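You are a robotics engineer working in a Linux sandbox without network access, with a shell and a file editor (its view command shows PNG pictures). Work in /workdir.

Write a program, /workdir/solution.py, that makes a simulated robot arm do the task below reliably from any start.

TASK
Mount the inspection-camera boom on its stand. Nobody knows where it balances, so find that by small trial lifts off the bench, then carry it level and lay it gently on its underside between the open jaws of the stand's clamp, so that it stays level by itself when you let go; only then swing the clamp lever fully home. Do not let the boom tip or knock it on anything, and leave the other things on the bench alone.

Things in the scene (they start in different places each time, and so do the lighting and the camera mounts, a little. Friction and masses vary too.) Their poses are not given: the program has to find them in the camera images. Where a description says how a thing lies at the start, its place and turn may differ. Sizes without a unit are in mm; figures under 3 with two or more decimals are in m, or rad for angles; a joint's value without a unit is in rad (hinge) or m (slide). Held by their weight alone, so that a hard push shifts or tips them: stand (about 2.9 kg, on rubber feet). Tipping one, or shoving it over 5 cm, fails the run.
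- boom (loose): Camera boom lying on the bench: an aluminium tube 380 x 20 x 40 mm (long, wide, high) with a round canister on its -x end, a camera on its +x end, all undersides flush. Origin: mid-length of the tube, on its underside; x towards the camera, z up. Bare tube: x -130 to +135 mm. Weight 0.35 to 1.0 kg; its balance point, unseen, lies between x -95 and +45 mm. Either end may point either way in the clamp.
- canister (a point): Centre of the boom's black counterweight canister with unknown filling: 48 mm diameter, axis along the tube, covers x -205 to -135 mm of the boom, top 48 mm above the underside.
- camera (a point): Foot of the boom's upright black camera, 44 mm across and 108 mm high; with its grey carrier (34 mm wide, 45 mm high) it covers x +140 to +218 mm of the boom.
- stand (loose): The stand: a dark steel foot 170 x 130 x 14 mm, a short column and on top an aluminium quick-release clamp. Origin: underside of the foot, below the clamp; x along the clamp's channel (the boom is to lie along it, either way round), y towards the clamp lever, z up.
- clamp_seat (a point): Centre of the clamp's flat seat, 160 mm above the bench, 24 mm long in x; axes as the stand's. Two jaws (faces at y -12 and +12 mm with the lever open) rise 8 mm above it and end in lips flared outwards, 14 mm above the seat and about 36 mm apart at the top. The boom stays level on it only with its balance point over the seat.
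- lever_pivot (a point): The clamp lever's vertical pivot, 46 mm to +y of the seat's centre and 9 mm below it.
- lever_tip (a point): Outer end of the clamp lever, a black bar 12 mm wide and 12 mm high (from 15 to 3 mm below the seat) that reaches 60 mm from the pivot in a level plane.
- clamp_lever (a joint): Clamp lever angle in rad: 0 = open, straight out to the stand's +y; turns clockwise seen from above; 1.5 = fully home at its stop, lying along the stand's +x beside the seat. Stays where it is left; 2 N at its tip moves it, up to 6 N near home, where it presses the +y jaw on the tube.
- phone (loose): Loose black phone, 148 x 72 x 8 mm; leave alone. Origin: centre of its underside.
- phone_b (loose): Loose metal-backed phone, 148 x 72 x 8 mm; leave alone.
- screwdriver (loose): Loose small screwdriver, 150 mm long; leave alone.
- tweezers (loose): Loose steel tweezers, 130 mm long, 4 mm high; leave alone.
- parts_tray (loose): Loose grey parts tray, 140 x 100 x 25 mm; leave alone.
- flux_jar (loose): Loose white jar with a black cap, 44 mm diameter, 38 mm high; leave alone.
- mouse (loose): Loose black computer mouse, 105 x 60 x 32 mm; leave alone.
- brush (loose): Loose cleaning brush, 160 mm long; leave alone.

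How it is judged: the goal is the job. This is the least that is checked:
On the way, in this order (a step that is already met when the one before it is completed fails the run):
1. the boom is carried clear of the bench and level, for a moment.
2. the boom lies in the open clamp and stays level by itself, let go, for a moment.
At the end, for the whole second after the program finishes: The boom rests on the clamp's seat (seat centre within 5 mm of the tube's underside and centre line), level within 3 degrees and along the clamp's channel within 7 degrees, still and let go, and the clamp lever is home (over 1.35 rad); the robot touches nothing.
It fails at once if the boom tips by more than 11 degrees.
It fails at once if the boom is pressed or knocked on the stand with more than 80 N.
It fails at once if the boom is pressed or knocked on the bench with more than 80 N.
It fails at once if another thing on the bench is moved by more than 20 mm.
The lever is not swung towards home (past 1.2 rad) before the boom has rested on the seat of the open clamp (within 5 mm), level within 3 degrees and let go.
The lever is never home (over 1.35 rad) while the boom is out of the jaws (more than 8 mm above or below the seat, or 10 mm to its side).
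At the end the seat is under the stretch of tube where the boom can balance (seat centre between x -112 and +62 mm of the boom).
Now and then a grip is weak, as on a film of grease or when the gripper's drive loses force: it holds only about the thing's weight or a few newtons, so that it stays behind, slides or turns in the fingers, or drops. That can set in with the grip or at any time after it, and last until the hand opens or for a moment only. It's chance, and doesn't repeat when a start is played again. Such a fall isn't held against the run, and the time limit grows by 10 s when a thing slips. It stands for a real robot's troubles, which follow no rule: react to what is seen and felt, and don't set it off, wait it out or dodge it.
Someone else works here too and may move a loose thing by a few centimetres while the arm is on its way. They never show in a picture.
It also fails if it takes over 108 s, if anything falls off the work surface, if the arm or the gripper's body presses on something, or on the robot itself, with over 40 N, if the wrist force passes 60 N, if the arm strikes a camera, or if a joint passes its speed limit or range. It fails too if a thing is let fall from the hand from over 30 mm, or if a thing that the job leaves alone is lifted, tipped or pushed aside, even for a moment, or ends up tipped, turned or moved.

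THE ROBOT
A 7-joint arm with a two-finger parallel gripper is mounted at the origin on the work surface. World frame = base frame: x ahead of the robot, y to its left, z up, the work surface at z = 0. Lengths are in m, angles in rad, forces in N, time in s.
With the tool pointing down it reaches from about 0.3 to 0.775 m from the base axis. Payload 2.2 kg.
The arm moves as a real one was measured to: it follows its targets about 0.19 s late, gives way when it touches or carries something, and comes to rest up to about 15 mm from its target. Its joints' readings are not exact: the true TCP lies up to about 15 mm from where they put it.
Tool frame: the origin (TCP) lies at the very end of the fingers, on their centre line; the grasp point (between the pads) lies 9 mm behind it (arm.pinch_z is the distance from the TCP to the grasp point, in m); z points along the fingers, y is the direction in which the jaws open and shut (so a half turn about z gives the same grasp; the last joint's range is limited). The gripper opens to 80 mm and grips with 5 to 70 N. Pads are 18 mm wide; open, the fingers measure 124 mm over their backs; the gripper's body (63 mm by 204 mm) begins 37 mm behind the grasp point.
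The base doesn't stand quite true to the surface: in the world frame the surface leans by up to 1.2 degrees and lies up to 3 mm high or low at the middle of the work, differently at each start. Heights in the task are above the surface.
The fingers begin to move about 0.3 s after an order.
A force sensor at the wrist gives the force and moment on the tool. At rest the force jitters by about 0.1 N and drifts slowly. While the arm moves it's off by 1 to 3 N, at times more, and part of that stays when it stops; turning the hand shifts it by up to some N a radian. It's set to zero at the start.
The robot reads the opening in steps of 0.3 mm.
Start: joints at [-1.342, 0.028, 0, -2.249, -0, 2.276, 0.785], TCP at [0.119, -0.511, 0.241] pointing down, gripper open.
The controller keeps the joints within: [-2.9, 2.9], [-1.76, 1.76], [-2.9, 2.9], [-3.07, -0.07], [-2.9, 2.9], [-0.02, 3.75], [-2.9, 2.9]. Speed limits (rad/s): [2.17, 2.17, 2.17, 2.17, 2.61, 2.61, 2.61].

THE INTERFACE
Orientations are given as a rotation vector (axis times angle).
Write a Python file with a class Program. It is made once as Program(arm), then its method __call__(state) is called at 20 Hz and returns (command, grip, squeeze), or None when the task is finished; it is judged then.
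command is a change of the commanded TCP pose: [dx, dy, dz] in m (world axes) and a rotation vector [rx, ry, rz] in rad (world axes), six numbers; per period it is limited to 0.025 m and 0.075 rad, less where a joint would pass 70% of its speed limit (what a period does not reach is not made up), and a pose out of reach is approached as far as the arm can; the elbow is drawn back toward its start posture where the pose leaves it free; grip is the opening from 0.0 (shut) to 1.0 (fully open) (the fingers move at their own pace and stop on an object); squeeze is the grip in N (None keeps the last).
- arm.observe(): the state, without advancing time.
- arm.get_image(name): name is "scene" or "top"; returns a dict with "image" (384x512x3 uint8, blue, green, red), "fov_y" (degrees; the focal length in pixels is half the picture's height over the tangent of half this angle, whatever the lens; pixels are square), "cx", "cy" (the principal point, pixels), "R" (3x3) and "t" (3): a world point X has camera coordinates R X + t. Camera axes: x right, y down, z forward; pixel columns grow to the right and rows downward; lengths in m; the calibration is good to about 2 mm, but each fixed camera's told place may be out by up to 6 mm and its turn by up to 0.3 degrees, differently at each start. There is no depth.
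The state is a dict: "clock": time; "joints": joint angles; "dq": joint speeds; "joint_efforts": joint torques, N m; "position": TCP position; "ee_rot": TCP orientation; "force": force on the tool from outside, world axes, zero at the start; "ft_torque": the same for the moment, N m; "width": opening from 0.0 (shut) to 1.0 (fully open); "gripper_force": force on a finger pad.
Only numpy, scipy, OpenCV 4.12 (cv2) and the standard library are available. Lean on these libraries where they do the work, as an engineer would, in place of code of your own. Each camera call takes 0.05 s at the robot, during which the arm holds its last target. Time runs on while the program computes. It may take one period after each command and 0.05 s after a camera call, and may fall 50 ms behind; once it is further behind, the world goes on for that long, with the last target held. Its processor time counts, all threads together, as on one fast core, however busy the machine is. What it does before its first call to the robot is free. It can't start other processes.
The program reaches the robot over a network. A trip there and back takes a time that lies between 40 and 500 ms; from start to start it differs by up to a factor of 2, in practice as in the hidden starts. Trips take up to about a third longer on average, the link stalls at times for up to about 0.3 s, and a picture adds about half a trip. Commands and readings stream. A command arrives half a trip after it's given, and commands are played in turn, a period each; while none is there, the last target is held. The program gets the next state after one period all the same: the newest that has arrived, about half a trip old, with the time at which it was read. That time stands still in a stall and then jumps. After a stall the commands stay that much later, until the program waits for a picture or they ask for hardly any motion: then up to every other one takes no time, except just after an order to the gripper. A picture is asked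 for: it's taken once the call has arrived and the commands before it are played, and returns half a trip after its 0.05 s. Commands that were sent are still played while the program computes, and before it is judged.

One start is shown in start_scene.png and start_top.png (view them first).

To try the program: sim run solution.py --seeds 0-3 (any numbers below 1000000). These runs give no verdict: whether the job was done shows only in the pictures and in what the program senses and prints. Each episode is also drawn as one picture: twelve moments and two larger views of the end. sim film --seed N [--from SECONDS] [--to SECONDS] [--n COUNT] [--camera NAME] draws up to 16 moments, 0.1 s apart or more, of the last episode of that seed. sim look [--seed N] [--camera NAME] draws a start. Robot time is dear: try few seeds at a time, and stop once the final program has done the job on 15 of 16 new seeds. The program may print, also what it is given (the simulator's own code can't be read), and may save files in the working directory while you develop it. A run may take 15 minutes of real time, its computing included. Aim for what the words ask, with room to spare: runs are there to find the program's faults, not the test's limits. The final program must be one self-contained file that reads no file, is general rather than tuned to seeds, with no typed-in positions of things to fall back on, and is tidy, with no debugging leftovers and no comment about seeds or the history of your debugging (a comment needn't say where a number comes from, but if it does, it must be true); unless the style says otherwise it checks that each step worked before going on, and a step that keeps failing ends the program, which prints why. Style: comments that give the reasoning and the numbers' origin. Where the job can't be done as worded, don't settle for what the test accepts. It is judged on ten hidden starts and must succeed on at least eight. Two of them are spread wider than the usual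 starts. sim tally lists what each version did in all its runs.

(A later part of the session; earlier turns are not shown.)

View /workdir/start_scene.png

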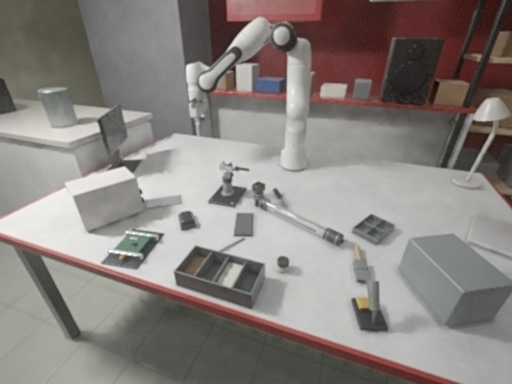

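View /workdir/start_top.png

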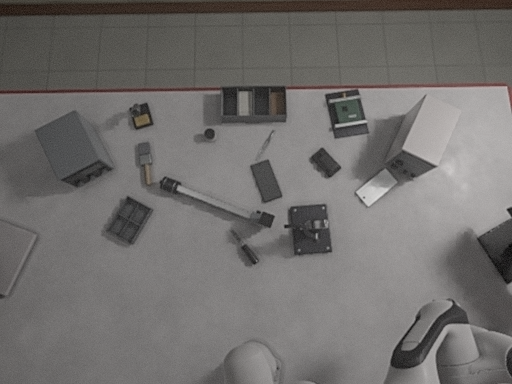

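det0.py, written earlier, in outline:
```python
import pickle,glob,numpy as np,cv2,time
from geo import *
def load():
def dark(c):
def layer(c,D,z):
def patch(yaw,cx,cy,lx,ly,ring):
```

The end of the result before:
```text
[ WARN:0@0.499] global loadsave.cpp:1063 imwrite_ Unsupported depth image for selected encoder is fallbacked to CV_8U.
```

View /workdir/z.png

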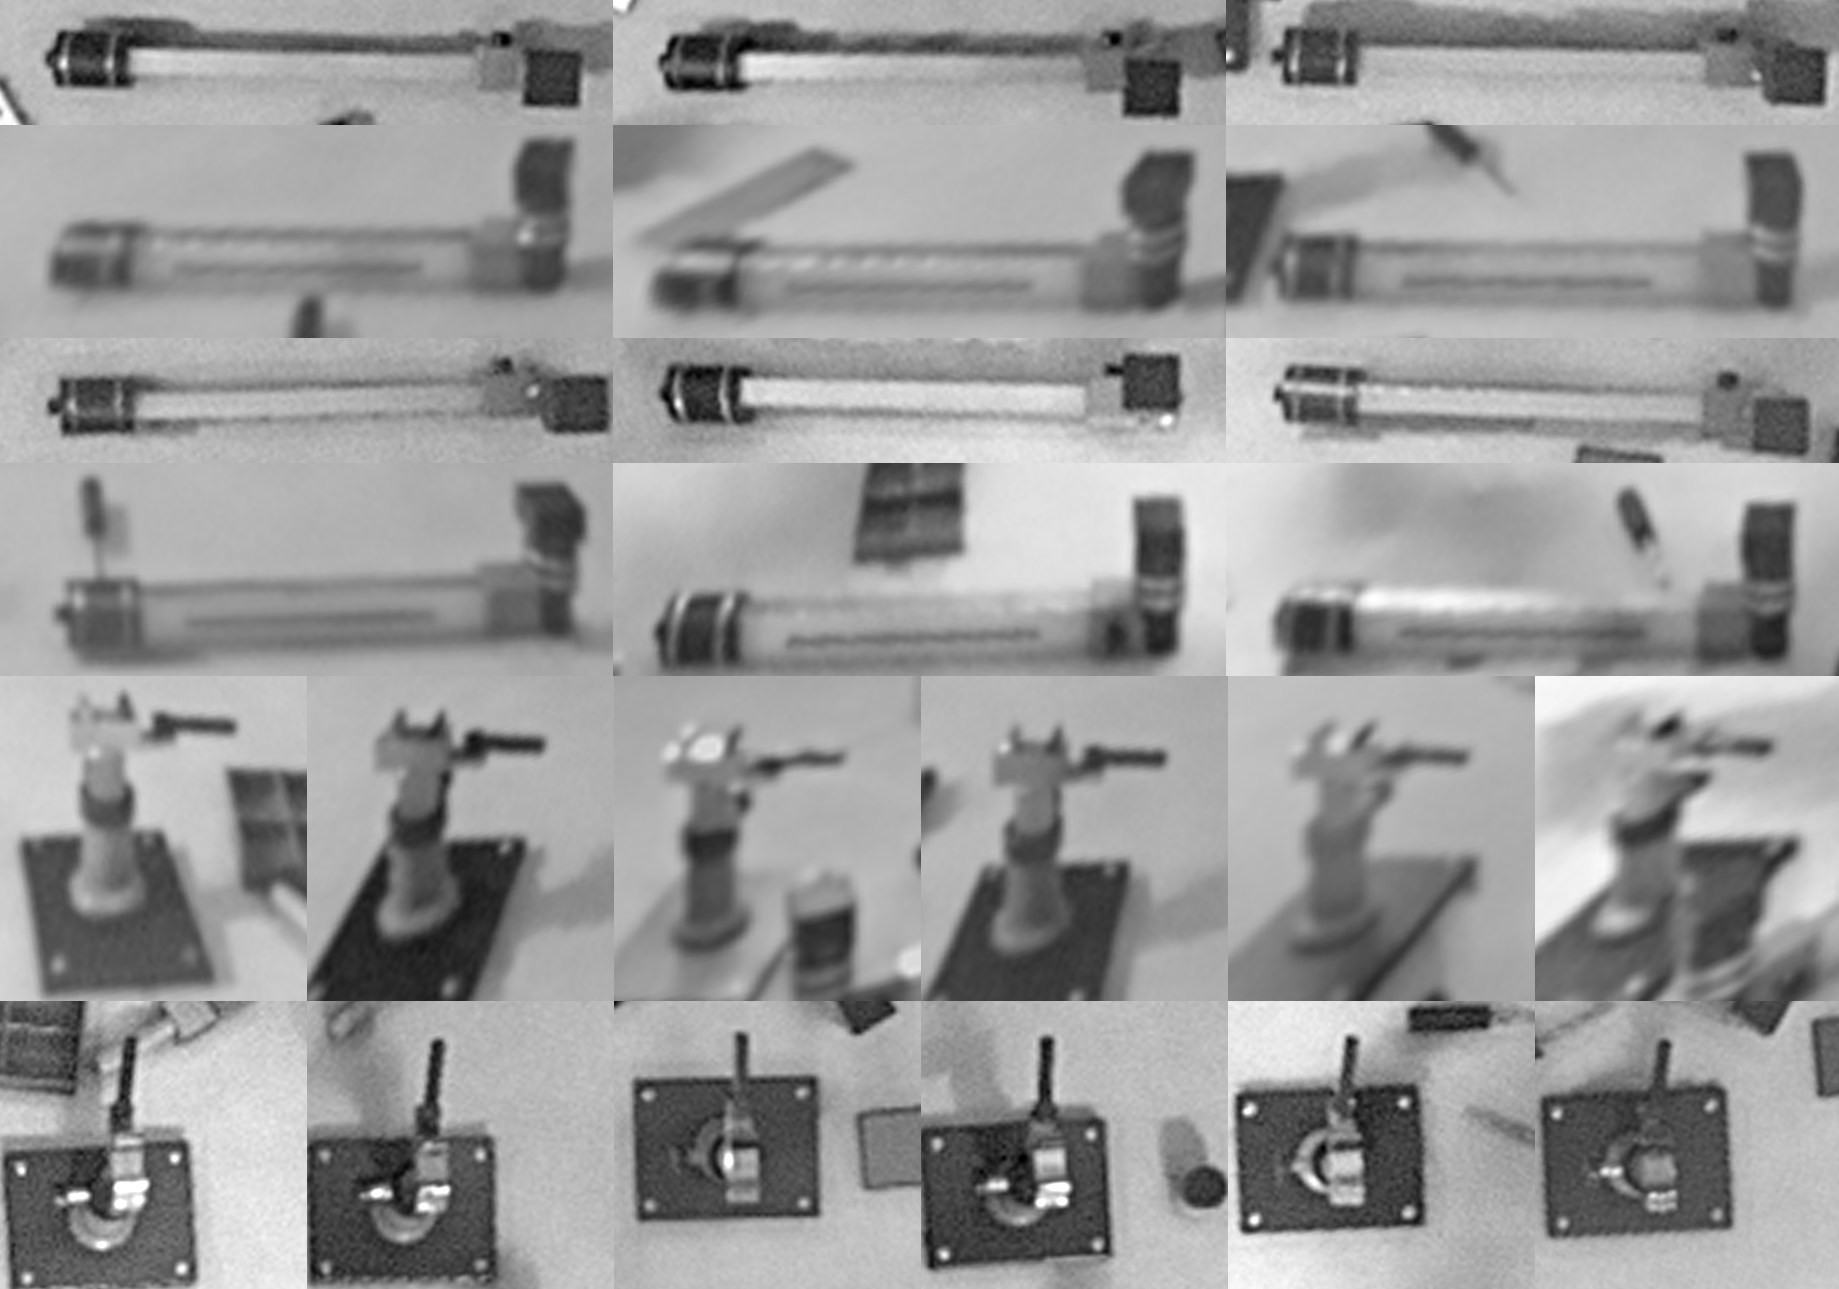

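```bash
cd /workdir; cat > vis.py <<'E'
import cv2
import numpy as np
from scipy.spatial import ConvexHull
from scipy.spatial.transform import Rotation

cv2.setNumThreads(1)

# ---------------------------------------------------------------- geometry


def pose(xyz=(0, 0, 0), rotvec=(0, 0, 0)):
    T = np.eye(4)
    T[:3, :3] = cv2.Rodrigues(np.array(rotvec, float))[0]
    T[:3, 3] = xyz
    return T


def apply(T, X):
    return np.asarray(X) @ T[:3, :3].T + T[:3, 3]


def rotvec(T):
    return Rotation.from_matrix(T[:3, :3]).as_rotvec()


def heading(T):
    return np.arctan2(T[1, 0], T[0, 0])


def wrap(angle):
    return (angle + np.pi) % (2 * np.pi) - np.pi


# The Franka arm's modified Denavit-Hartenberg table (a, d, alpha). With TOOL it reproduces the
# TCP pose that the robot reports.
DH = [(0, .333, 0), (0, 0, -np.pi / 2), (0, .316, np.pi / 2), (.0825, 0, np.pi / 2),
      (-.0825, .384, -np.pi / 2), (0, 0, np.pi / 2), (.088, 0, np.pi / 2)]
TOOL = pose((0, 0, .2192), (0, 0, -np.pi / 4))


def links(joints):
    """Frames of the seven links and then of the tool."""
    T, frames = np.eye(4), []
    for (a, d, alpha), q in zip(DH, joints):
        c, s, ca, sa = np.cos(q), np.sin(q), np.cos(alpha), np.sin(alpha)
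        T = T @ np.array([[c, -s, 0, a], [s * ca, c * ca, -sa, -d * sa],
                          [s * sa, c * sa, ca, d * ca], [0, 0, 0, 1]])
        frames.append(T)
    return frames + [T @ TOOL]


# ---------------------------------------------------------------- models

DARK, BRIGHT, PLAIN = 1, -1, 0


class Part:
    """A convex piece of a thing, corners in mm in the named frame. Its outline is looked for if
    it is reliably DARK or BRIGHT against its surroundings; a PLAIN part only hides others."""

    def __init__(self, frame, tone, corners, cameras=("top", "scene")):
        self.frame, self.tone, self.cameras = frame, tone, cameras
        self.corners = np.array(corners, float) / 1000
        self.planes = np.unique(ConvexHull(self.corners).equations.round(7), axis=0)


def box(xs, ys, zs):
    return [(x, y, z) for x in xs for y in ys for z in zs]


def rod(start, end, radius, sides=16):
    start, end = np.array(start, float), np.array(end, float)
    across = np.linalg.svd([end - start])[2][1:]
    turn = np.arange(sides) * 2 * np.pi / sides
    ring = radius * np.c_[np.cos(turn), np.sin(turn)] @ across
    return np.r_[start + ring, end + ring]


# Sizes are the task's where it gives them, the others were measured in camera pictures.
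BOOM_PARTS = [
    Part("boom", DARK, rod((-205, 0, 24), (-135, 0, 24), 24)),              # canister
    Part("boom", DARK, box((174, 218), (-22, 22), (66, 108))),              # camera body
    Part("boom", DARK, rod((196, 0, 0), (196, 0, 40), 17), ("scene",)),     # lens
    Part("boom", DARK, box((-100, 100), (-10.5, -10), (17, 23)), ("scene",)),  # slots in the tube
    Part("boom", DARK, box((-100, 100), (10, 10.5), (17, 23)), ("scene",)),
    Part("boom", PLAIN, box((-135, 140), (-10, 10), (0, 40))),              # tube
    Part("boom", DARK, box((140, 180), (-17, 17), (0, 45))),                # carrier
    Part("boom", DARK, rod((160, 17, 25), (160, 33, 25), 8), ()),           # its knob
    Part("boom", DARK, rod((196, 0, 40), (196, 0, 66), 19), ()),            # lens rings
    Part("boom", DARK, rod((-213, 0, 24), (-205, 0, 24), 7), ()),           # canister's stud
]
STAND_PARTS = [
    Part("stand", DARK, box((-85, 85), (-65, 65), (1, 14))),                # foot
    *[Part("stand", BRIGHT, rod((x, y, 14), (x, y, 16), 5.5, 8), ("top",))  # its bolts
      for x in (-70, 70) for y in (-50, 50)],
    Part("stand", PLAIN, rod((0, 0, 14), (0, 0, 135), 22)),                 # column
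    Part("stand", PLAIN, box((-14, 14), (-28, 36), (130, 168))),            # clamp
    Part("stand", DARK, rod((0, 46, 138), (0, 46, 160), 10), ()),           # lever's hub
]
LEVER_PARTS = [Part("lever", DARK, box((-6, 6), (0, 60), (-6, 6)))]
# The dark cap on top of the wrist is fixed to link 6, in line with the last joint.
CAP_PARTS = [Part("cap", DARK, rod((0, 0, -.2), (0, 0, .2), 36, 32), ("top",))]
CAP = pose((.088, .078, 0), (-np.pi / 2, 0, 0))
TIP_PARTS = [Part("left", DARK, box((-9, 9), (0, 11), (-18, 0)), ("scene",)),
             Part("right", DARK, box((-9, 9), (-11, 0), (-18, 0)), ("scene",))]
HAND_PARTS = [Part("tool", PLAIN, box((-34, 34), (-105, 105), (-120, -44))),
              Part("left", DARK, box((-10, 10), (4, 24), (-46, -18)), ()),
              Part("right", DARK, box((-10, 10), (-24, -4), (-46, -18)), ())]
ALL_PARTS = BOOM_PARTS + STAND_PARTS + LEVER_PARTS + TIP_PARTS + HAND_PARTS


def arm_capsules(joints):
    """Generous (end, end, radius) envelopes of the arm, to know what it hides."""
    f = links(joints)
    forearm = apply(f[4], [(0, 0, -.26), (0, .085, -.1), (0, .085, 0), (0, 0, 0)])
    wrist = apply(f[6], [(0, 0, -.04), (0, 0, .1)])
    return [(f[1][:3, 3], f[2][:3, 3], .09), (f[3][:3, 3], forearm[0], .085),
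            (forearm[0], forearm[1], .06), (forearm[1], forearm[2], .055),
            (forearm[2], forearm[3], .062), (forearm[3], f[6][:3, 3], .06),
            (wrist[0], wrist[1], .056)]


# ---------------------------------------------------------------- pictures


class View:
    """One picture, with the state of the arm when it was taken."""

    def __init__(self, name, shot, state):
        self.name, self.joints, self.gap = name, state["joints"], state["width"] * .08
        self.grey = shot["image"].astype(np.float32).mean(2)
        self.focal = self.grey.shape[0] / 2 / np.tan(np.radians(shot["fov_y"]) / 2)
        self.centre = np.array([shot["cx"], shot["cy"]])
        self.mount = np.eye(4)
        self.mount[:3, :3], self.mount[:3, 3] = shot["R"], shot["t"]
        # Everything is measured against the bench's local brightness, as the lighting varies.
        small = cv2.resize(self.grey, None, fx=.25, fy=.25, interpolation=cv2.INTER_AREA)
        bench = cv2.resize(cv2.medianBlur(small.astype(np.uint8), 27), self.grey.shape[::-1])
        self.shade = self.grey / np.maximum(bench, 30)
        smooth = cv2.GaussianBlur(self.shade, (0, 0), .5)
        self.slope = np.dstack([cv2.Scharr(smooth, -1, 1, 0), cv2.Scharr(smooth, -1, 0, 1)]) / 32

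    def pixels(self, in_camera):
        return in_camera[..., :2] / in_camera[..., 2:] * self.focal + self.centre

    def rise(self, pixels, normals):
        """Brightness slope along normals (n, 2) at pixels (n, m, 2)."""
        slope = cv2.remap(self.slope, pixels.astype(np.float32), None, cv2.INTER_CUBIC)
        return np.einsum("nmk,nk->nm", slope, normals)


def crosses(planes, starts, end):
    """Which of the segments from starts to end pass through a convex body."""
    a, b = starts @ planes[:, :3].T + planes[:, 3], planes[:, :3] @ end + planes[:, 3]
    t = a / (a - b + 1e-12)
    enter, leave = np.where(a > 0, t, 0).max(1), np.where(b > 0, t, 1).min(1)
    return (enter < leave) & ~((a > 0) & (b > 0)).any(1)


class Outline:
    """Points about 1.5 pixels apart on the visible silhouette of some parts in one view, each
    with the picture direction in which the brightness should rise."""

    def __init__(self, view, frames, parts, others=ALL_PARTS):
        self.view = view
        hulls = {}
        for part in set(parts) | set(others):
            flat = view.pixels(apply(frames[part.frame], part.corners)).astype(np.float32)
            order = cv2.convexHull(flat, returnPoints=False)[:, 0]
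            hulls[part] = order, flat[order]
        points, normals, owners = [np.zeros((0, 3))], [np.zeros((0, 2))], []
        for part in parts:
            if part.tone == PLAIN or view.name not in part.cameras:
                continue
            order, flat = hulls[part]
            sides = np.roll(flat, -1, 0) - flat
            length = np.linalg.norm(sides, axis=1) + 1e-9
            ends = np.cumsum(length)
            along = np.arange(.75, ends[-1], 1.5)
            i = np.searchsorted(ends, along)
            left = ((ends[i] - along) / length[i])[:, None]
            X = part.corners[order[i]] * left + part.corners[np.roll(order, -1)[i]] * (1 - left)
            outward = sides[i, ::-1] * (1, -1) / length[i, None]
            seen = self.visible(part, X, outward, frames, others, hulls)
            points.append(X[seen])
            normals.append(outward[seen] * part.tone)
            owners += [part] * seen.sum()
        self.points, self.normals, self.owners = np.vstack(points), np.vstack(normals), owners
        self.frame = np.array([part.frame for part in owners])

    def visible(self, part, X, outward, frames, others, hulls):
        view = self.view
        in_camera = apply(frames[part.frame], X)
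        at = view.pixels(in_camera)
        seen = ((at > 4) & (at < np.array(view.grey.shape[::-1]) - 5)).all(1)
        beside = at + 1.5 * outward
        for other in others:
            flat = hulls[other][1]
            if other is part or (flat.min(0) > at.max(0) + 2).any() \
                    or (flat.max(0) < at.min(0) - 2).any():
                continue
            back = np.linalg.inv(frames[other.frame])
            seen &= ~crosses(other.planes, apply(back, in_camera * .999), back[:3, 3])
            if other.tone == part.tone and np.ptp(other.corners, axis=0).min() > .002:
                # Dark before dark shows no edge.
                sides = np.roll(flat, -1, 0) - flat
                offset = beside[:, None] - flat
                seen &= (offset[..., 0] * sides[:, 1] > offset[..., 1] * sides[:, 0]).any(1)
        if part.frame != "cap":
            reach = np.linalg.norm(in_camera, axis=1)
            rays = in_camera / reach[:, None]
            for a, b, radius in arm_capsules(view.joints):
                balls = apply(view.mount, np.linspace(a, b, 8))
                depth = np.minimum(rays @ balls.T, reach[:, None])
                seen &= (np.linalg.norm(rays[:, None] * depth[..., None] - balls, axis=2)
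                         > radius).all(1)
        return seen

    def pixels(self, frames):
        in_camera = np.empty_like(self.points)
        for name in set(self.frame):
            in_camera[self.frame == name] = apply(frames[name], self.points[self.frame == name])
        return self.view.pixels(in_camera)

    def support(self, pixels):
        """For candidate places (n, m, 2) of the points: how like the expected edge each is,
        from -1 to 1. A slope of a tenth of the bench's brightness a pixel is a clear edge."""
        return np.tanh(self.view.rise(pixels, self.normals) / .1)

    def edges(self, pixels, window):
        """Distance along each normal to the best edge within the window, and its weight."""
        steps = np.arange(-window - .25, window + .3, .25)
        rise = self.view.rise(pixels[:, None] + steps[:, None] * self.normals[:, None],
                              self.normals)
        before, here, after = rise[:, :-2], rise[:, 1:-1], rise[:, 2:]
        merit = here * ((here > before) & (here >= after)) / (1 + (steps[1:-1] / window) ** 2)
        best = np.arange(len(rise)), merit.argmax(1)
        bend = np.maximum(2 * here[best] - before[best] - after[best], 1e-6)
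        distance = steps[1:-1][best[1]] + .125 * np.clip((after[best] - before[best]) / bend, -1, 1)
        return distance, np.clip((merit[best] - .025) / .08, 0, 1)


# ---------------------------------------------------------------- finding things anywhere

CELL = .005
GRID = np.dstack(np.meshgrid(np.arange(.1, .9, CELL), np.arange(-.65, .65, CELL), indexing="ij"))


def candidates(view, patches, count):
    """Likely (x, y, yaw) on the bench of a thing made of level rectangles, each given as
    (weight, centre, length, width): dark inside and light on all sides if the weight is
    positive, just not dark if it is negative."""
    dark = np.clip((.85 - view.shade) / .35, 0, 1).astype(np.float32)
    layers = []
    for _, centre, _, _ in patches:
        at = view.pixels(apply(view.mount, np.dstack([GRID, np.full(GRID.shape[:2], centre[2])])))
        layers.append(cv2.remap(dark, at.astype(np.float32), None, cv2.INTER_LINEAR))
    rows, cols = GRID.shape[:2]
    best, best_yaw = np.full((rows, cols), -9, np.float32), np.zeros((rows, cols))

    def shifted(image, offset):
        move = np.array([[1, 0, -offset[1] / CELL], [0, 1, -offset[0] / CELL]])
        return cv2.warpAffine(image, move, (cols, rows))

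    for yaw in np.radians(np.arange(0, 180, 4)):
        axes = pose(rotvec=(0, 0, yaw))[:2, :2]
        scores = []
        for layer, (weight, _, length, width) in zip(layers, patches):
            n = int(np.hypot(length, width) / 2 / CELL) + 4
            local = np.dstack(np.mgrid[-n:n + 1, -n:n + 1]) * CELL @ axes
            out = (abs(local) - (length / 2, width / 2)).max(2)
            inside, ring = (out < 0) & (out > -.025), (out > .003) & (out < .015)
            kernel = inside / inside.sum() - (weight > 0) * ring / ring.sum()
            score = cv2.filter2D(layer, -1, kernel.astype(np.float32))
            # Capped, so that one very good match cannot make up for a missing part.
            scores.append(weight * np.minimum(score, .55 if weight > 0 else 1))
        for sign in (1, -1):
            total = sum(shifted(score, sign * axes @ patch[1][:2])
                        for score, patch in zip(scores, patches))
            best_yaw[total > best] = yaw - np.pi * (sign < 0)
            best = np.maximum(best, total)
    peaks = best == cv2.dilate(best, np.ones((7, 7)))
    return np.c_[GRID[peaks], best_yaw[peaks]][np.argsort(-best[peaks])[:count]]


BOOM_PATCHES = [(1, (-.17, 0, .024), .07, .048), (1, (.196, 0, .108), .044, .044),
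                (-1, (0, 0, .04), .25, .018)]
STAND_PATCHES = [(1, (0, 0, .014), .17, .13)]

# ---------------------------------------------------------------- the estimate

CAMERA = {"top": slice(0, 6), "scene": slice(6, 12)}    # error of the told place and turn
BENCH = slice(12, 15)                                   # height and lean of the surface
JOINTS = slice(15, 22)                                  # offsets of the joint readings
STAND = slice(22, 25)                                   # x, y, yaw on the bench
LEVER = slice(25, 26)
BOOM = slice(26, 32)                                    # x, y, z, roll, pitch, yaw
SIZE = 32
SLOTS = {"stand": [22, 23, 24], "boom": [26, 27, 31]}   # x, y, yaw
FLIP = pose(rotvec=(np.pi, 0, 0))                       # the tool frame with z up


class World:
    """An iterated Kalman filter over the calibration errors and the things' poses. Hand, boom and
    stand are all measured in the same pictures, so what matters, their places relative to each
    other, comes out far better than either camera or the joint readings are by themselves.
    The boom's pose is kept in the bench's frame, or in the hand's while it is held."""

    def __init__(self):
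        self.x = np.zeros(SIZE)
        # Standard deviations: about half the bounds the task gives.
        spread = np.r_[2 * ([.0035] * 3 + [.003] * 3), .002, .01, .01, [.006] * 7,
                       np.zeros(3), .01, np.zeros(6)]
        self.P = np.diag(spread ** 2)
        self.held = False

    def reset(self, index, value, spread):
        self.x[index] = value
        self.P[index, :] = self.P[:, index] = 0
        index = np.arange(SIZE)[index]
        self.P[index, index] = np.square(spread)

    def loosen(self, index, spread):
        index = np.arange(SIZE)[index]
        self.P[index, index] += np.square(spread)

    def frames(self, joints, gap=0., x=None):
        """All frames in the world."""
        x = self.x if x is None else x
        height, lean_x, lean_y = x[BENCH]
        bench = pose((0, 0, height + .5 * lean_y), (lean_x, lean_y, 0))  # pivots 0.5 m ahead
        arm = links(joints + x[JOINTS])
        stand = bench @ pose((*x[STAND][:2], 0), (0, 0, x[STAND][2]))
        boom = x[BOOM]
        boom = pose(boom[:3], (0, 0, boom[5])) @ pose(rotvec=(*boom[3:5], 0))
        return {"bench": bench, "stand": stand, "tool": arm[7], "cap": arm[5] @ CAP,
                "lever": stand @ pose((0, .046, .151), (0, 0, -x[LEVER][0])),
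                "boom": (arm[7] @ FLIP if self.held else bench) @ boom,
                "left": arm[7] @ pose((0, gap / 2, 0)), "right": arm[7] @ pose((0, -gap / 2, 0))}

    def seen_from(self, view, x=None):
        """All frames in a camera's."""
        x = self.x if x is None else x
        error = x[CAMERA[view.name]]
        camera = pose(error[:3], error[3:]) @ view.mount
        return {name: camera @ T for name, T in self.frames(view.joints, view.gap, x).items()}

    @staticmethod
    def slopes(function, x):
        value = function(x)
        return value, np.array([function(x + step) - value for step in np.eye(SIZE) * 1e-6]).T / 1e-6

    def tell(self, residual, spread):
        """Take in a measurement: residual(x) should be zero."""
        value, H = self.slopes(lambda x: np.atleast_1d(residual(x)), self.x)
        gain = self.P @ H.T @ np.linalg.inv(H @ self.P @ H.T + np.eye(len(value)) * spread ** 2)
        self.x = self.x - gain @ value
        self.P = self.P - gain @ H @ self.P

    def fit(self, views, parts, others=ALL_PARTS, reach=4):
        """Bring the parts' outlines onto the pictures' edges. Returns per view the share of the
        visible outline that lies on an edge, and the number of its points."""
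        outlines = [Outline(view, self.seen_from(view), parts, others) for view in views]
        outlines = [o for o in outlines if len(o.points) >= 8]
        if not outlines:
            return {}

        def pixels(x):
            return [o.pixels(self.seen_from(o.view, x)) for o in outlines]

        normals = np.vstack([o.normals for o in outlines])
        start, H = self.slopes(lambda x: (np.vstack(pixels(x)) * normals).sum(1), self.x)
        # Errors common to a whole outline (glare, shadow, the model) do not average out:
        # each picture gets a free shift of 0.15 pixels.
        which = np.repeat(np.arange(len(outlines)), [len(o.points) for o in outlines])
        H = np.hstack([H] + [normals * (which == i)[:, None] for i in range(len(outlines))])
        P = np.diag(np.full(H.shape[1], .15 ** 2))
        P[:SIZE, :SIZE] = self.P
        x = self.x
        for step, window in enumerate((2.5, 2, 1.5, 1.5, 1.25)):
            at = pixels(x)
            moved = (np.vstack(at) * normals).sum(1)
            if step == 0:
                # First slide each outline as a whole to where it matches best.
                shifts = np.mgrid[-reach:reach + .1:.5, -reach:reach + .1:.5].reshape(2, -1).T
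                at = [u + shifts[(o.support(u[:, None] + shifts).mean(0)
                                  - .003 * (shifts ** 2).sum(1)).argmax()]
                      for o, u in zip(outlines, at)]
            distance, weight = np.hstack([o.edges(u, window) for o, u in zip(outlines, at)])
            weight /= (1 + (distance / (.6 * window)) ** 2) ** 2
            miss = (np.vstack(at) * normals).sum(1) + distance - moved + H[:, :SIZE] @ (x - self.x)
            weighted = H.T * weight / .7 ** 2
            posterior = np.linalg.solve(np.eye(len(P)) + P @ weighted @ H, P)
            x = self.x + (posterior @ weighted @ miss)[:SIZE]
        self.x, self.P = x, (posterior + posterior.T)[:SIZE, :SIZE] / 2
        return {o.view.name: (o.support(u[:, None]).mean(), len(u))
                for o, u in zip(outlines, pixels(x))}

    def scan(self, view, thing, parts, others, reach, turn):
        """Try the thing at all places within reach and turn of its estimate. Returns the best
        (x, y, yaw) and the mean support of its outline there."""
        slots, frames = SLOTS[thing], self.seen_from(view)
        outline = Outline(view, frames, parts, others)
        if len(outline.points) < 8:
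            return self.x[slots], 0.
        at = outline.pixels(frames)
        slopes = [(outline.pixels(self.seen_from(view, self.x + 1e-3 * np.eye(SIZE)[i])) - at) / 1e-3
                  for i in slots]
        moves = np.mgrid[-reach:reach + 1e-6:.003, -reach:reach + 1e-6:.003,
                         -turn:turn + 1e-6:.02].reshape(3, -1).T
        support = outline.support(at[:, None] + np.einsum("mi,ink->nmk", moves, slopes,
                                                          optimize=True)).mean(0)
        return self.x[slots] + moves[support.argmax()], support.max()

    def find(self, views, thing):
        """Search the whole bench for a thing; True if it was found."""
        parts, patches, count = {"boom": (BOOM_PARTS, BOOM_PATCHES, 10),
                                 "stand": (STAND_PARTS + LEVER_PARTS, STAND_PATCHES, 3)}[thing]
        slots, tried = SLOTS[thing], []
        for x, y, yaw in candidates(views[0], patches, count):
            for half_turn in (0, np.pi):
                self.x[slots] = x, y, yaw + half_turn
                if thing == "boom" and half_turn:
                    # Same two dark ends, swapped: the tall one is seen displaced outwards.
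                    eye = np.linalg.inv(views[0].mount)[:3, 3]
                    self.x[slots[:2]] += 0
                place, top = self.scan(views[0], thing, parts, parts, .009, .06)
                self.x[slots] = place
                side = self.scan(views[1], thing, parts, parts, .015, 0)[1]
                tried.append((top + .6 * side, top, side, *place))
        tried.sort(reverse=True)
        self.tried = tried
        self.reset(slots, tried[0][3:], (.02, .02, .1))
        return self.fit(views, parts, parts)
E
cat > dbg.py <<'E'
from vis import *
def overlay(w,view,parts,centre,half=(75,45),k=5,others=ALL_PARTS):
    fr=w.seen_from(view); u=view.pixels(apply(fr[centre[0]],centre[1]))
    M=np.array([[k,0,k*(half[0]-u[0])],[0,k,k*(half[1]-u[1])]])
    im=cv2.cvtColor(np.clip(cv2.warpAffine(view.shade,M,(2*k*half[0],2*k*half[1]),flags=cv2.INTER_CUBIC)*170,0,255).astype('uint8'),cv2.COLOR_GRAY2BGR)
    o=Outline(view,fr,parts,others)
    if len(o.points):
        p=o.pixels(fr); s=o.support(p[:,None])[:,0]
        for a,b in zip(p@M[:,:2].T+M[:,2],s): cv2.circle(im,tuple(np.round(a).astype(int).tolist()),1,(0,255,0) if b>.4 else (0,0,255),-1)
    return im
E
cat > t1.py <<'E'
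from dbg import *
from det0 import load
import time,pickle
np.set_printoptions(precision=3,suppress=True,linewidth=200)
ims=[];Ws=[]
for i,d in enumerate(load()):
    t=time.process_time();V=[View(n,d[n][0],d['st']) for n in('top','scene')]; w=World()
    for th in('stand','boom'):
        r=w.find(V,th); T=np.array(w.tried); o=[a for a in T if np.hypot(*(a[3:5]-T[0,3:5]))>.03 or abs(wrap(a[5]-T[0,5]))>.3][0]
        print(i,th,T[0],o[:3],{k:(round(float(v[0]),2),v[1]) for k,v in r.items()},round(time.process_time()-t,2))
    Ws.append((w,V))
    ims.append(np.hstack([overlay(w,v,BOOM_PARTS,('boom',(0,0,.03)),(75,55),3) for v in V]+[overlay(w,v,STAND_PARTS+LEVER_PARTS,('stand',(0,0.02,.07)),(40,55),3) for v in V]))
pickle.dump(Ws,open('ws.pkl','wb'))
cv2.imwrite('z.png',np.vstack(ims[:5]));cv2.imwrite('z2.png',np.vstack(ims[5:10]))
E
export OMP_NUM_THREADS=1 OPENBLAS_NUM_THREADS=1; python3 t1.py
```

View /workdir/z.png

```text
0 stand [1.207 0.887 0.534 0.477 0.326 3.271] [1.114 0.829 0.476] {'top': (0.9, 140), 'scene': (0.73, 96)} 0.29
0 boom [ 1.023  0.657  0.61   0.426 -0.152  1.586] [0.689 0.547 0.237] {'top': (0.62, 89), 'scene': (0.62, 134)} 0.98
1 stand [1.415 0.879 0.892 0.589 0.203 5.994] [1.291 0.86  0.719] {'top': (0.87, 156), 'scene': (0.9, 103)} 0.27
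1 boom [ 0.734  0.596  0.229  0.667  0.406 -0.149] [0.637 0.537 0.168] {'top': (0.52, 92), 'scene': (0.17, 143)} 0.93
2 stand [ 0.82   0.421  0.664  0.494 -0.243  3.082] [0.804 0.417 0.645] {'top': (0.61, 160), 'scene': (0.69, 80)} 0.28
2 boom [1.023 0.668 0.592 0.483 0.113 1.157] [0.751 0.582 0.282] {'top': (0.68, 95), 'scene': (0.55, 147)} 0.97
3 stand [ 1.33   0.96   0.617  0.412 -0.125 -0.06 ] [1.074 0.817 0.429] {'top': (0.98, 161), 'scene': (0.62, 79)} 0.28
3 boom [ 1.001  0.682  0.533  0.448  0.17  -1.117] [0.697 0.523 0.291] {'top': (0.68, 89), 'scene': (0.55, 152)} 0.94
4 stand [1.055 0.569 0.809 0.419 0.176 5.924] [0.904 0.512 0.653] {'top': (0.95, 165), 'scene': (0.92, 90)} 0.28
4 boom [ 1.028  0.666  0.603  0.541 -0.284  1.536] [0.592 0.462 0.216] {'top': (0.64, 90), 'scene': (0.59, 139)} 1.03
5 stand [ 1.291  0.759  0.887  0.447 -0.214  0.219] [1.169 0.745 0.707] {'top': (0.78, 156), 'scene': (0.92, 77)} 0.32
5 boom [1.021 0.637 0.64  0.464 0.085 1.725] [0.783 0.531 0.419] {'top': (0.62, 89), 'scene': (0.58, 144)} 1.07
6 stand [ 1.157  0.706  0.751  0.566 -0.29   5.984] [1.008 0.598 0.684] {'top': (0.87, 152), 'scene': (0.79, 86)} 0.29
6 boom [ 1.134  0.782  0.588  0.537  0.207 -1.915] [0.887 0.626 0.435] {'top': (0.76, 90), 'scene': (0.59, 162)} 1.04
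7 stand [ 0.995  0.516  0.799  0.526 -0.261  0.13 ] [0.819 0.437 0.636] {'top': (0.71, 141), 'scene': (0.88, 82)} 0.31
7 boom [ 1.071  0.716  0.592  0.537  0.132 -2.164] [0.723 0.491 0.386] {'top': (0.72, 85), 'scene': (0.6, 145)} 1.07
8 stand [ 1.079  0.598  0.802  0.512 -0.323  0.2  ] [0.888 0.515 0.621] {'top': (0.85, 139), 'scene': (0.9, 80)} 0.3
8 boom [1.063 0.726 0.562 0.434 0.173 1.905] [0.767 0.589 0.296] {'top': (0.73, 97), 'scene': (0.54, 150)} 1.04
9 stand [ 1.373  0.843  0.882  0.589  0.144 -0.06 ] [1.166 0.774 0.654] {'top': (0.88, 161), 'scene': (0.92, 98)} 0.31
9 boom [ 1.169  0.758  0.685  0.487 -0.195  0.579] [0.598 0.391 0.345] {'top': (0.72, 85), 'scene': (0.68, 98)} 1.05
10 stand [ 1.451  0.904  0.913  0.614 -0.284  0.239] [1.237 0.807 0.716] {'top': (0.92, 133), 'scene': (0.94, 89)} 0.29
10 boom [1.145 0.78  0.608 0.456 0.285 1.416] [0.958 0.736 0.369] {'top': (0.79, 99), 'scene': (0.6, 168)} 1.0
11 stand [1.326 0.81  0.86  0.589 0.189 5.994] [1.133 0.731 0.671] {'top': (0.95, 152), 'scene': (0.92, 105)} 0.31
11 boom [ 1.08   0.699  0.635  0.392 -0.168  0.608] [0.673 0.49  0.304] {'top': (0.71, 88), 'scene': (0.62, 98)} 1.06
12 stand [ 0.728  0.36   0.615  0.416 -0.084  5.854] [0.684 0.38  0.507] {'top': (0.55, 165), 'scene': (0.84, 80)} 0.3
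12 boom [ 0.986  0.628  0.596  0.52   0.307 -1.426] [0.726 0.615 0.186] {'top': (0.62, 89), 'scene': (0.61, 164)} 0.95
13 stand [ 1.257  0.78   0.794  0.464 -0.124  5.994] [1.212 0.801 0.686] {'top': (0.8, 159), 'scene': (0.78, 81)} 0.29
13 boom [ 0.965  0.691  0.456  0.472  0.122 -0.868] [0.771 0.538 0.389] {'top': (0.68, 88), 'scene': (0.45, 144)} 0.97
14 stand [ 1.172  0.857  0.526  0.869 -0.364  0.13 ] [1.014 0.693 0.534] {'top': (0.84, 108), 'scene': (0.48, 113)} 0.28
14 boom [ 1.134  0.821  0.523  0.515 -0.216 -1.845] [0.771 0.566 0.34 ] {'top': (0.8, 94), 'scene': (0.51, 132)} 0.97
15 stand [1.3   0.863 0.728 0.604 0.216 3.082] [1.284 0.762 0.871] {'top': (0.91, 135), 'scene': (0.75, 103)} 0.3
15 boom [ 0.978  0.644  0.557  0.512 -0.095  1.636] [0.55  0.308 0.403] {'top': (0.6, 87), 'scene': (0.54, 147)} 1.04
16 stand [ 1.461  0.953  0.848  0.521 -0.289  0.279] [1.196 0.813 0.639] {'top': (0.9, 140), 'scene': (0.86, 79)} 0.31
16 boom [1.107 0.771 0.56  0.549 0.196 0.937] [0.886 0.695 0.317] {'top': (0.77, 95), 'scene': (0.52, 153)} 1.03
17 stand [ 1.397  0.886  0.852  0.461 -0.285  6.184] [1.151 0.746 0.674] {'top': (0.94, 154), 'scene': (0.9, 79)} 0.28
17 boom [1.047 0.743 0.506 0.509 0.225 2.045] [0.649 0.513 0.227] {'top': (0.74, 85), 'scene': (0.55, 160)} 0.97
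18 stand [1.521 0.954 0.945 0.382 0.305 0.06 ] [1.353 0.909 0.74 ] {'top': (0.95, 166), 'scene': (0.96, 87)} 0.29
18 boom [ 1.088  0.697  0.651  0.517 -0.169 -1.426] [0.711 0.555 0.26 ] {'top': (0.72, 96), 'scene': (0.58, 145)} 0.97
19 stand [ 1.389  0.851  0.897  0.439 -0.213  0.   ] [1.207 0.769 0.73 ] {'top': (0.81, 157), 'scene': (0.93, 78)} 0.28
19 boom [1.105 0.782 0.539 0.614 0.236 1.865] [0.713 0.47  0.404] {'top': (0.79, 92), 'scene': (0.53, 178)} 0.98
```

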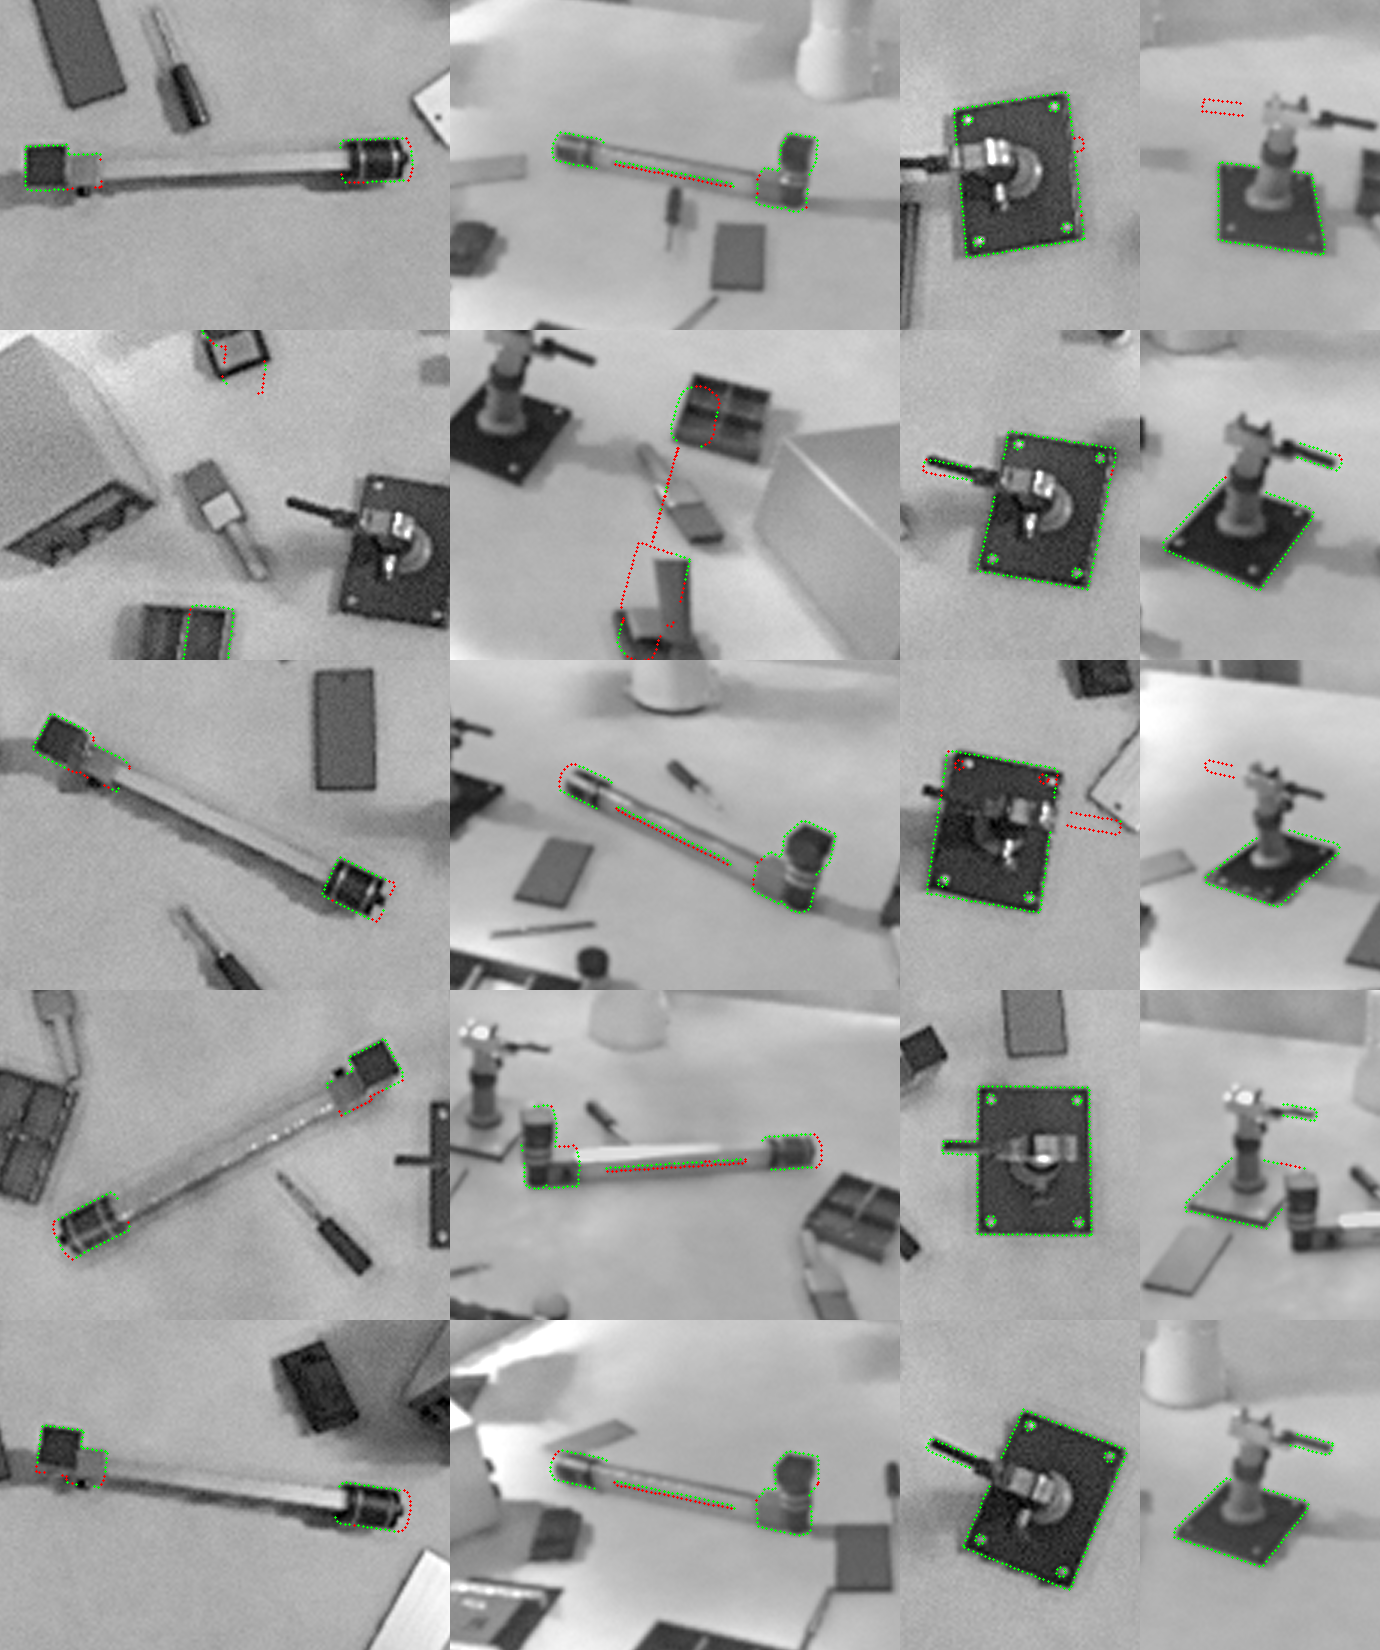

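```bash
cd /workdir; python3 - <<'E'
s=open('vis.py').read()
a=s.index('    dark = np.clip((.85'); b=s.index('BOOM_PATCHES =')
s=s[:a]+'''    # Black things have 0.3 to 0.5 of the bench's brightness, shadows 0.65 and more.
    dark = np.clip((.78 - view.shade) / .25, 0, 1).astype(np.float32)
    layers = []
    for _, centre, _, _ in patches:
        at = view.pixels(apply(view.mount, np.dstack([GRID, np.full(GRID.shape[:2], centre[2])])))
        layers.append(cv2.remap(dark, at.astype(np.float32), None, cv2.INTER_LINEAR))
    rows, cols = GRID.shape[:2]
    yaws = np.radians(np.arange(0, 360, 3))
    totals = np.zeros((len(yaws), rows, cols), np.float32)
    for k, yaw in enumerate(yaws[:60]):
        axes = pose(rotvec=(0, 0, yaw))[:2, :2]
        for layer, (weight, centre, length, width) in zip(layers, patches):
            n = int(np.hypot(length, width) / 2 / CELL) + 4
            local = np.dstack(np.mgrid[-n:n + 1, -n:n + 1]) * CELL @ axes
            out = (abs(local) - (length / 2, width / 2)).max(2)
            inside, ring = (out < 0) & (out > -.025), (out > .003) & (out < .015)
            kernel = inside / inside.sum() - (weight > 0) * ring / ring.sum()
            score = weight * cv2.filter2D(layer, -1, kernel.astype(np.float32))
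            # A rectangle looks the same after a half turn; only its offset changes sign.
            for index, sign in ((k, 1), (k + 60, -1)):
                down, right = sign * axes @ centre[:2] / CELL
                totals[index] += cv2.warpAffine(score, np.array([[1, 0, -right], [0, 1, -down]]),
                                                (cols, rows))
    totals[:, ~IN_REACH] = -9
    found = []
    for _ in range(count):
        k, i, j = np.unravel_index(totals.argmax(), totals.shape)
        found.append((*GRID[i, j], yaws[k]))
        totals[abs(wrap(yaws - yaws[k])) < .2, max(i - 6, 0):i + 7, max(j - 6, 0):j + 7] = -9
    return found


'''+s[b:]
s=s.replace('''indexing="ij"))
''','''indexing="ij"))
IN_REACH = abs(np.linalg.norm(GRID, axis=2) - .54) < .28
''')
a=s.index('        for x, y, yaw in candidates(views'); b=s.index('        tried.sort')
s=s[:a]+'''        for rank,guess in enumerate(candidates(views[0], patches, count)):
            self.x[slots] = guess
            place, top = self.scan(views[0], thing, parts, parts, .009, .06)
            self.x[slots] = place
            side = self.scan(views[1], thing, parts, parts, .015, 0)[1]
            tried.append((top + .6 * side, top, side, *place,rank))
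'''+s[b:]
s=s.replace('tried[0][3:]','tried[0][3:6]').replace('BOOM_PATCHES, 10','BOOM_PATCHES, 16').replace('STAND_PATCHES, 3','STAND_PATCHES, 8')
s=s.replace('(17, 23)','(15, 25)').replace('rod((-205, 0, 24), (-135','rod((-199, 0, 24), (-135').replace('rod((-213, 0, 24), (-205','rod((-208, 0, 24), (-199')
open('vis.py','w').write(s)
E
export OMP_NUM_THREADS=1 OPENBLAS_NUM_THREADS=1; python3 t1.py
cat > t2.py <<'E'
# mean residual per part face: geometry corrections
from dbg import *
import pickle,collections
np.set_printoptions(precision=2,suppress=True,linewidth=200)
Ws=pickle.load(open('ws.pkl','rb')); R=collections.defaultdict(list)
for w,V in Ws:
    for v in V:
        fr=w.seen_from(v); o=Outline(v,fr,BOOM_PARTS+STAND_PARTS+LEVER_PARTS); u=o.pixels(fr); d,wt=o.edges(u,2.)
        for p,X,n,dd,ww in zip(o.owners,o.points,o.normals,d,wt):
            if ww<.3: continue
            T=fr[p.frame]; J=np.array([(v.pixels(apply(T,X+e))-v.pixels(apply(T,X)))@n for e in np.eye(3)*1e-3])
            lo,hi=p.corners.min(0),p.corners.max(0); c=(lo+hi)/2; h=(hi-lo)/2; rel=(X-c)/h
            R[ALL_PARTS.index(p)].append((np.r_[J*(1-rel)/2,J*(1+rel)/2],dd,v.name))
for k in sorted(R):
  for cam in('top','scene'):
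    r=[x for x in R[k] if x[2]==cam]
    if not r: continue
    A=np.array([x[0] for x in r]);b=np.array([x[1] for x in r]); s=np.linalg.solve(A.T@A+.3*np.eye(6),A.T@b)
    p=ALL_PARTS[k]; print(k,cam,len(b),p.corners.min(0)*1e3,p.corners.max(0)*1e3,'dlo',s[:3],'dhi',s[3:],'rms',b.std().round(2),(b-A@s).std().round(2))
print(np.std([w.x[:15] for w,_ in Ws],0)*1e3);print(np.mean([w.x[:15] for w,_ in Ws],0)*1e3)
E
python3 t2.py
```

```text
0 stand [1.198 0.893 0.51  0.478 0.325 3.286 1.   ] [1.117 0.858 0.432] {'top': (0.9, 141), 'scene': (0.73, 97)} 0.28
0 boom [ 1.12   0.717  0.672  0.426 -0.155  1.591  0.   ] [0.716 0.553 0.271] {'top': (0.71, 87), 'scene': (0.67, 133)} 0.86
1 stand [1.43  0.894 0.893 0.59  0.202 6.001 1.   ] [1.291 0.854 0.728] {'top': (0.87, 156), 'scene': (0.9, 103)} 0.27
1 boom [ 1.147  0.74   0.678  0.469 -0.115  0.524  0.   ] [0.736 0.61  0.21 ] {'top': (0.74, 84), 'scene': (0.68, 103)} 0.84
2 stand [ 1.489  0.947  0.902  0.495 -0.251  6.074  1.   ] [1.205 0.762 0.738] {'top': (0.95, 154), 'scene': (0.94, 82)} 0.27
2 boom [1.141 0.748 0.656 0.48  0.113 1.152 0.   ] [0.819 0.622 0.329] {'top': (0.74, 93), 'scene': (0.64, 146)} 0.83
3 stand [ 1.325  0.954  0.618  0.41  -0.125 -0.06   0.   ] [1.08  0.823 0.428] {'top': (0.98, 161), 'scene': (0.62, 79)} 0.26
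3 boom [1.099 0.735 0.607 0.446 0.169 5.164 0.   ] [0.748 0.558 0.318] {'top': (0.74, 87), 'scene': (0.64, 153)} 0.83
4 stand [1.49  0.942 0.914 0.42  0.172 6.021 1.   ] [1.3   0.885 0.691] {'top': (0.95, 164), 'scene': (0.93, 89)} 0.27
4 boom [ 1.166  0.764  0.67   0.542 -0.285  1.538  1.   ] [0.566 0.444 0.203] {'top': (0.76, 89), 'scene': (0.67, 138)} 0.84
5 stand [ 1.298  0.759  0.898  0.448 -0.213  0.177  0.   ] [1.179 0.75  0.716] {'top': (0.78, 157), 'scene': (0.92, 78)} 0.28
5 boom [1.122 0.711 0.685 0.464 0.085 1.728 0.   ] [0.789 0.563 0.377] {'top': (0.71, 86), 'scene': (0.68, 143)} 0.86
6 stand [ 1.299  0.85   0.747  0.563 -0.291  6.001  1.   ] [1.188 0.779 0.681] {'top': (0.87, 153), 'scene': (0.79, 86)} 0.27
6 boom [1.253 0.865 0.646 0.537 0.204 4.366 0.   ] [0.681 0.574 0.178] {'top': (0.86, 87), 'scene': (0.65, 161)} 0.84
7 stand [ 1.442  0.89   0.92   0.528 -0.268  0.242  0.   ] [1.234 0.802 0.719] {'top': (0.89, 139), 'scene': (0.93, 82)} 0.27
7 boom [1.138 0.757 0.635 0.534 0.131 4.116 0.   ] [0.585 0.489 0.159] {'top': (0.79, 83), 'scene': (0.67, 139)} 0.85
8 stand [ 1.352  0.834  0.863  0.513 -0.326  0.282  0.   ] [1.17  0.766 0.674] {'top': (0.86, 138), 'scene': (0.91, 79)} 0.27
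8 boom [1.172 0.809 0.605 0.434 0.173 1.917 0.   ] [0.84  0.621 0.365] {'top': (0.81, 96), 'scene': (0.6, 150)} 0.87
9 stand [1.426 0.888 0.897 0.588 0.142 6.191 1.   ] [1.171 0.778 0.656] {'top': (0.88, 159), 'scene': (0.93, 99)} 0.27
9 boom [ 1.203  0.792  0.685  0.485 -0.195  0.576  0.   ] [0.595 0.388 0.346] {'top': (0.79, 83), 'scene': (0.68, 97)} 0.83
10 stand [ 1.488  0.938  0.917  0.615 -0.285  0.242  0.   ] [1.272 0.84  0.719] {'top': (0.92, 133), 'scene': (0.94, 89)} 0.26
10 boom [1.202 0.806 0.661 0.457 0.285 1.414 0.   ] [0.957 0.726 0.384] {'top': (0.84, 97), 'scene': (0.7, 167)} 0.81
11 stand [1.48  0.946 0.889 0.59  0.187 6.034 1.   ] [1.326 0.892 0.723] {'top': (0.94, 152), 'scene': (0.92, 105)} 0.27
11 boom [ 1.175  0.792  0.639  0.392 -0.171  0.608  1.   ] [0.673 0.49  0.305] {'top': (0.81, 84), 'scene': (0.62, 98)} 0.82
12 stand [ 1.436  0.937  0.832  0.427 -0.083  6.021  1.   ] [1.207 0.812 0.658] {'top': (0.94, 163), 'scene': (0.85, 82)} 0.28
12 boom [1.074 0.677 0.662 0.52  0.307 4.849 0.   ] [0.649 0.478 0.285] {'top': (0.74, 87), 'scene': (0.73, 162)} 0.87
13 stand [ 1.298  0.817  0.801  0.468 -0.123  5.969  1.   ] [1.222 0.807 0.691] {'top': (0.8, 160), 'scene': (0.79, 81)} 0.28
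13 boom [1.019 0.721 0.496 0.472 0.122 5.413 0.   ] [0.793 0.551 0.403] {'top': (0.72, 84), 'scene': (0.51, 143)} 0.84
14 stand [1.496 0.975 0.869 0.52  0.247 6.021 1.   ] [1.321 0.923 0.664] {'top': (0.98, 161), 'scene': (0.9, 97)} 0.26
14 boom [ 1.212  0.855  0.595  0.512 -0.219  4.431  0.   ] [0.747 0.628 0.199] {'top': (0.86, 89), 'scene': (0.6, 128)} 0.84
15 stand [1.394 0.861 0.889 0.606 0.215 6.171 1.   ] [1.35  0.901 0.748] {'top': (0.79, 151), 'scene': (0.92, 108)} 0.28
15 boom [ 1.097  0.717  0.633  0.512 -0.095  1.636  0.   ] [0.752 0.533 0.366] {'top': (0.68, 85), 'scene': (0.65, 147)} 0.84
16 stand [ 1.453  0.945  0.847  0.52  -0.29   0.262  0.   ] [1.2   0.814 0.643] {'top': (0.9, 140), 'scene': (0.86, 80)} 0.26
16 boom [1.199 0.828 0.618 0.549 0.195 0.942 0.   ] [0.831 0.617 0.356] {'top': (0.82, 92), 'scene': (0.61, 151)} 0.82
17 stand [ 1.434  0.923  0.851  0.457 -0.283  6.178  1.   ] [1.181 0.774 0.678] {'top': (0.94, 154), 'scene': (0.9, 79)} 0.28
17 boom [1.134 0.798 0.559 0.507 0.225 2.042 0.   ] [0.657 0.531 0.209] {'top': (0.82, 82), 'scene': (0.63, 159)} 0.84
18 stand [1.524 0.954 0.95  0.383 0.305 0.072 0.   ] [1.355 0.909 0.744] {'top': (0.95, 166), 'scene': (0.96, 86)} 0.26
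18 boom [ 1.172  0.754  0.697  0.52  -0.169  4.849  0.   ] [0.819 0.655 0.274] {'top': (0.76, 95), 'scene': (0.69, 145)} 0.82
19 stand [ 1.401  0.861  0.9    0.44  -0.213  0.02   0.   ] [1.203 0.763 0.732] {'top': (0.81, 157), 'scene': (0.93, 77)} 0.27
19 boom [1.184 0.832 0.586 0.614 0.237 1.865 0.   ] [0.598 0.44  0.262] {'top': (0.85, 89), 'scene': (0.61, 175)} 0.81
0 top 757 [-199.  -24.    0.] [-135.   24.   48.] dlo [3.24 1.13 0.05] dhi [-1.41 -1.25  2.07] rms 0.5 0.43
0 scene 556 [-199.  -24.    0.] [-135.   24.   48.] dlo [ 2.8   1.47 -0.07] dhi [-0.44 -1.69 -0.56] rms 0.48 0.42
1 top 576 [174. -22.  66.] [218.  22. 108.] dlo [3.42 1.6  2.01] dhi [-1.22 -1.62  2.58] rms 0.63 0.56
1 scene 459 [174. -22.  66.] [218.  22. 108.] dlo [3.18 2.4  1.2 ] dhi [-1.3  -4.29 -0.38] rms 0.65 0.59
2 scene 215 [179. -17.   0.] [213.  17.  40.] dlo [-0.48 -0.84  2.02] dhi [-0.69 -1.68 -0.  ] rms 0.57 0.52
3 scene 357 [-100.   -10.5   15. ] [100. -10.  25.] dlo [ 0.19  4.21 -1.83] dhi [-0.15 -0.56  0.59] rms 0.47 0.35
4 scene 212 [-100.   10.   15.] [100.   10.5  25. ] dlo [ 0.57 -1.75 -0.03] dhi [-0.31  0.01  0.08] rms 0.54 0.53
6 top 247 [140. -17.   0.] [180.  17.  45.] dlo [ 0.58  0.04 -1.07] dhi [-0.65  0.75  1.46] rms 0.59 0.57
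6 scene 289 [140. -17.   0.] [180.  17.  45.] dlo [ 0.41  1.6  -0.16] dhi [-0.43 -1.65 -1.48] rms 0.49 0.46
10 top 2128 [-85. -65.   1.] [85. 65. 14.] dlo [0.14 0.75 1.24] dhi [-0.21  0.51 -0.21] rms 0.39 0.37
10 scene 1306 [-85. -65.   1.] [85. 65. 14.] dlo [ 2.19  1.82 -0.18] dhi [-1.36 -1.26 -1.58] rms 0.34 0.29
11 top 137 [-75.5 -55.5  14. ] [-64.5 -44.5  16. ] dlo [ 0.09 -0.94  0.49] dhi [-0.73 -1.94  0.08] rms 0.41 0.23
12 top 136 [-75.5  44.5  14. ] [-64.5  55.5  16. ] dlo [-0.04 -0.88  0.19] dhi [-0.68 -1.3  -0.  ] rms 0.39 0.29
13 top 129 [ 64.5 -55.5  14. ] [ 75.5 -44.5  16. ] dlo [ 0.67 -0.6   0.23] dhi [-0.07 -1.62 -0.2 ] rms 0.35 0.25
14 top 127 [64.5 44.5 14. ] [75.5 55.5 16. ] dlo [ 0.76 -0.47  0.06] dhi [-0.21 -1.09 -0.34] rms 0.29 0.24
18 top 222 [-6.  0. -6.] [ 6. 60.  6.] dlo [ 3.45 -0.    1.14] dhi [ 1.06 -0.92  0.72] rms 0.88 0.5
18 scene 355 [-6.  0. -6.] [ 6. 60.  6.] dlo [3.2  0.   1.93] dhi [ 0.3  -2.01 -1.88] rms 0.48 0.41
[1.21 1.63 2.19 1.41 0.87 0.83 1.31 1.81 1.79 1.55 1.35 1.11 0.81 6.78 6.25]
[-0.91 -2.39  5.91  1.94 -1.05  0.14  0.42  0.53  4.81 -1.23  0.22  0.01 -2.67  7.44 -3.24]
```

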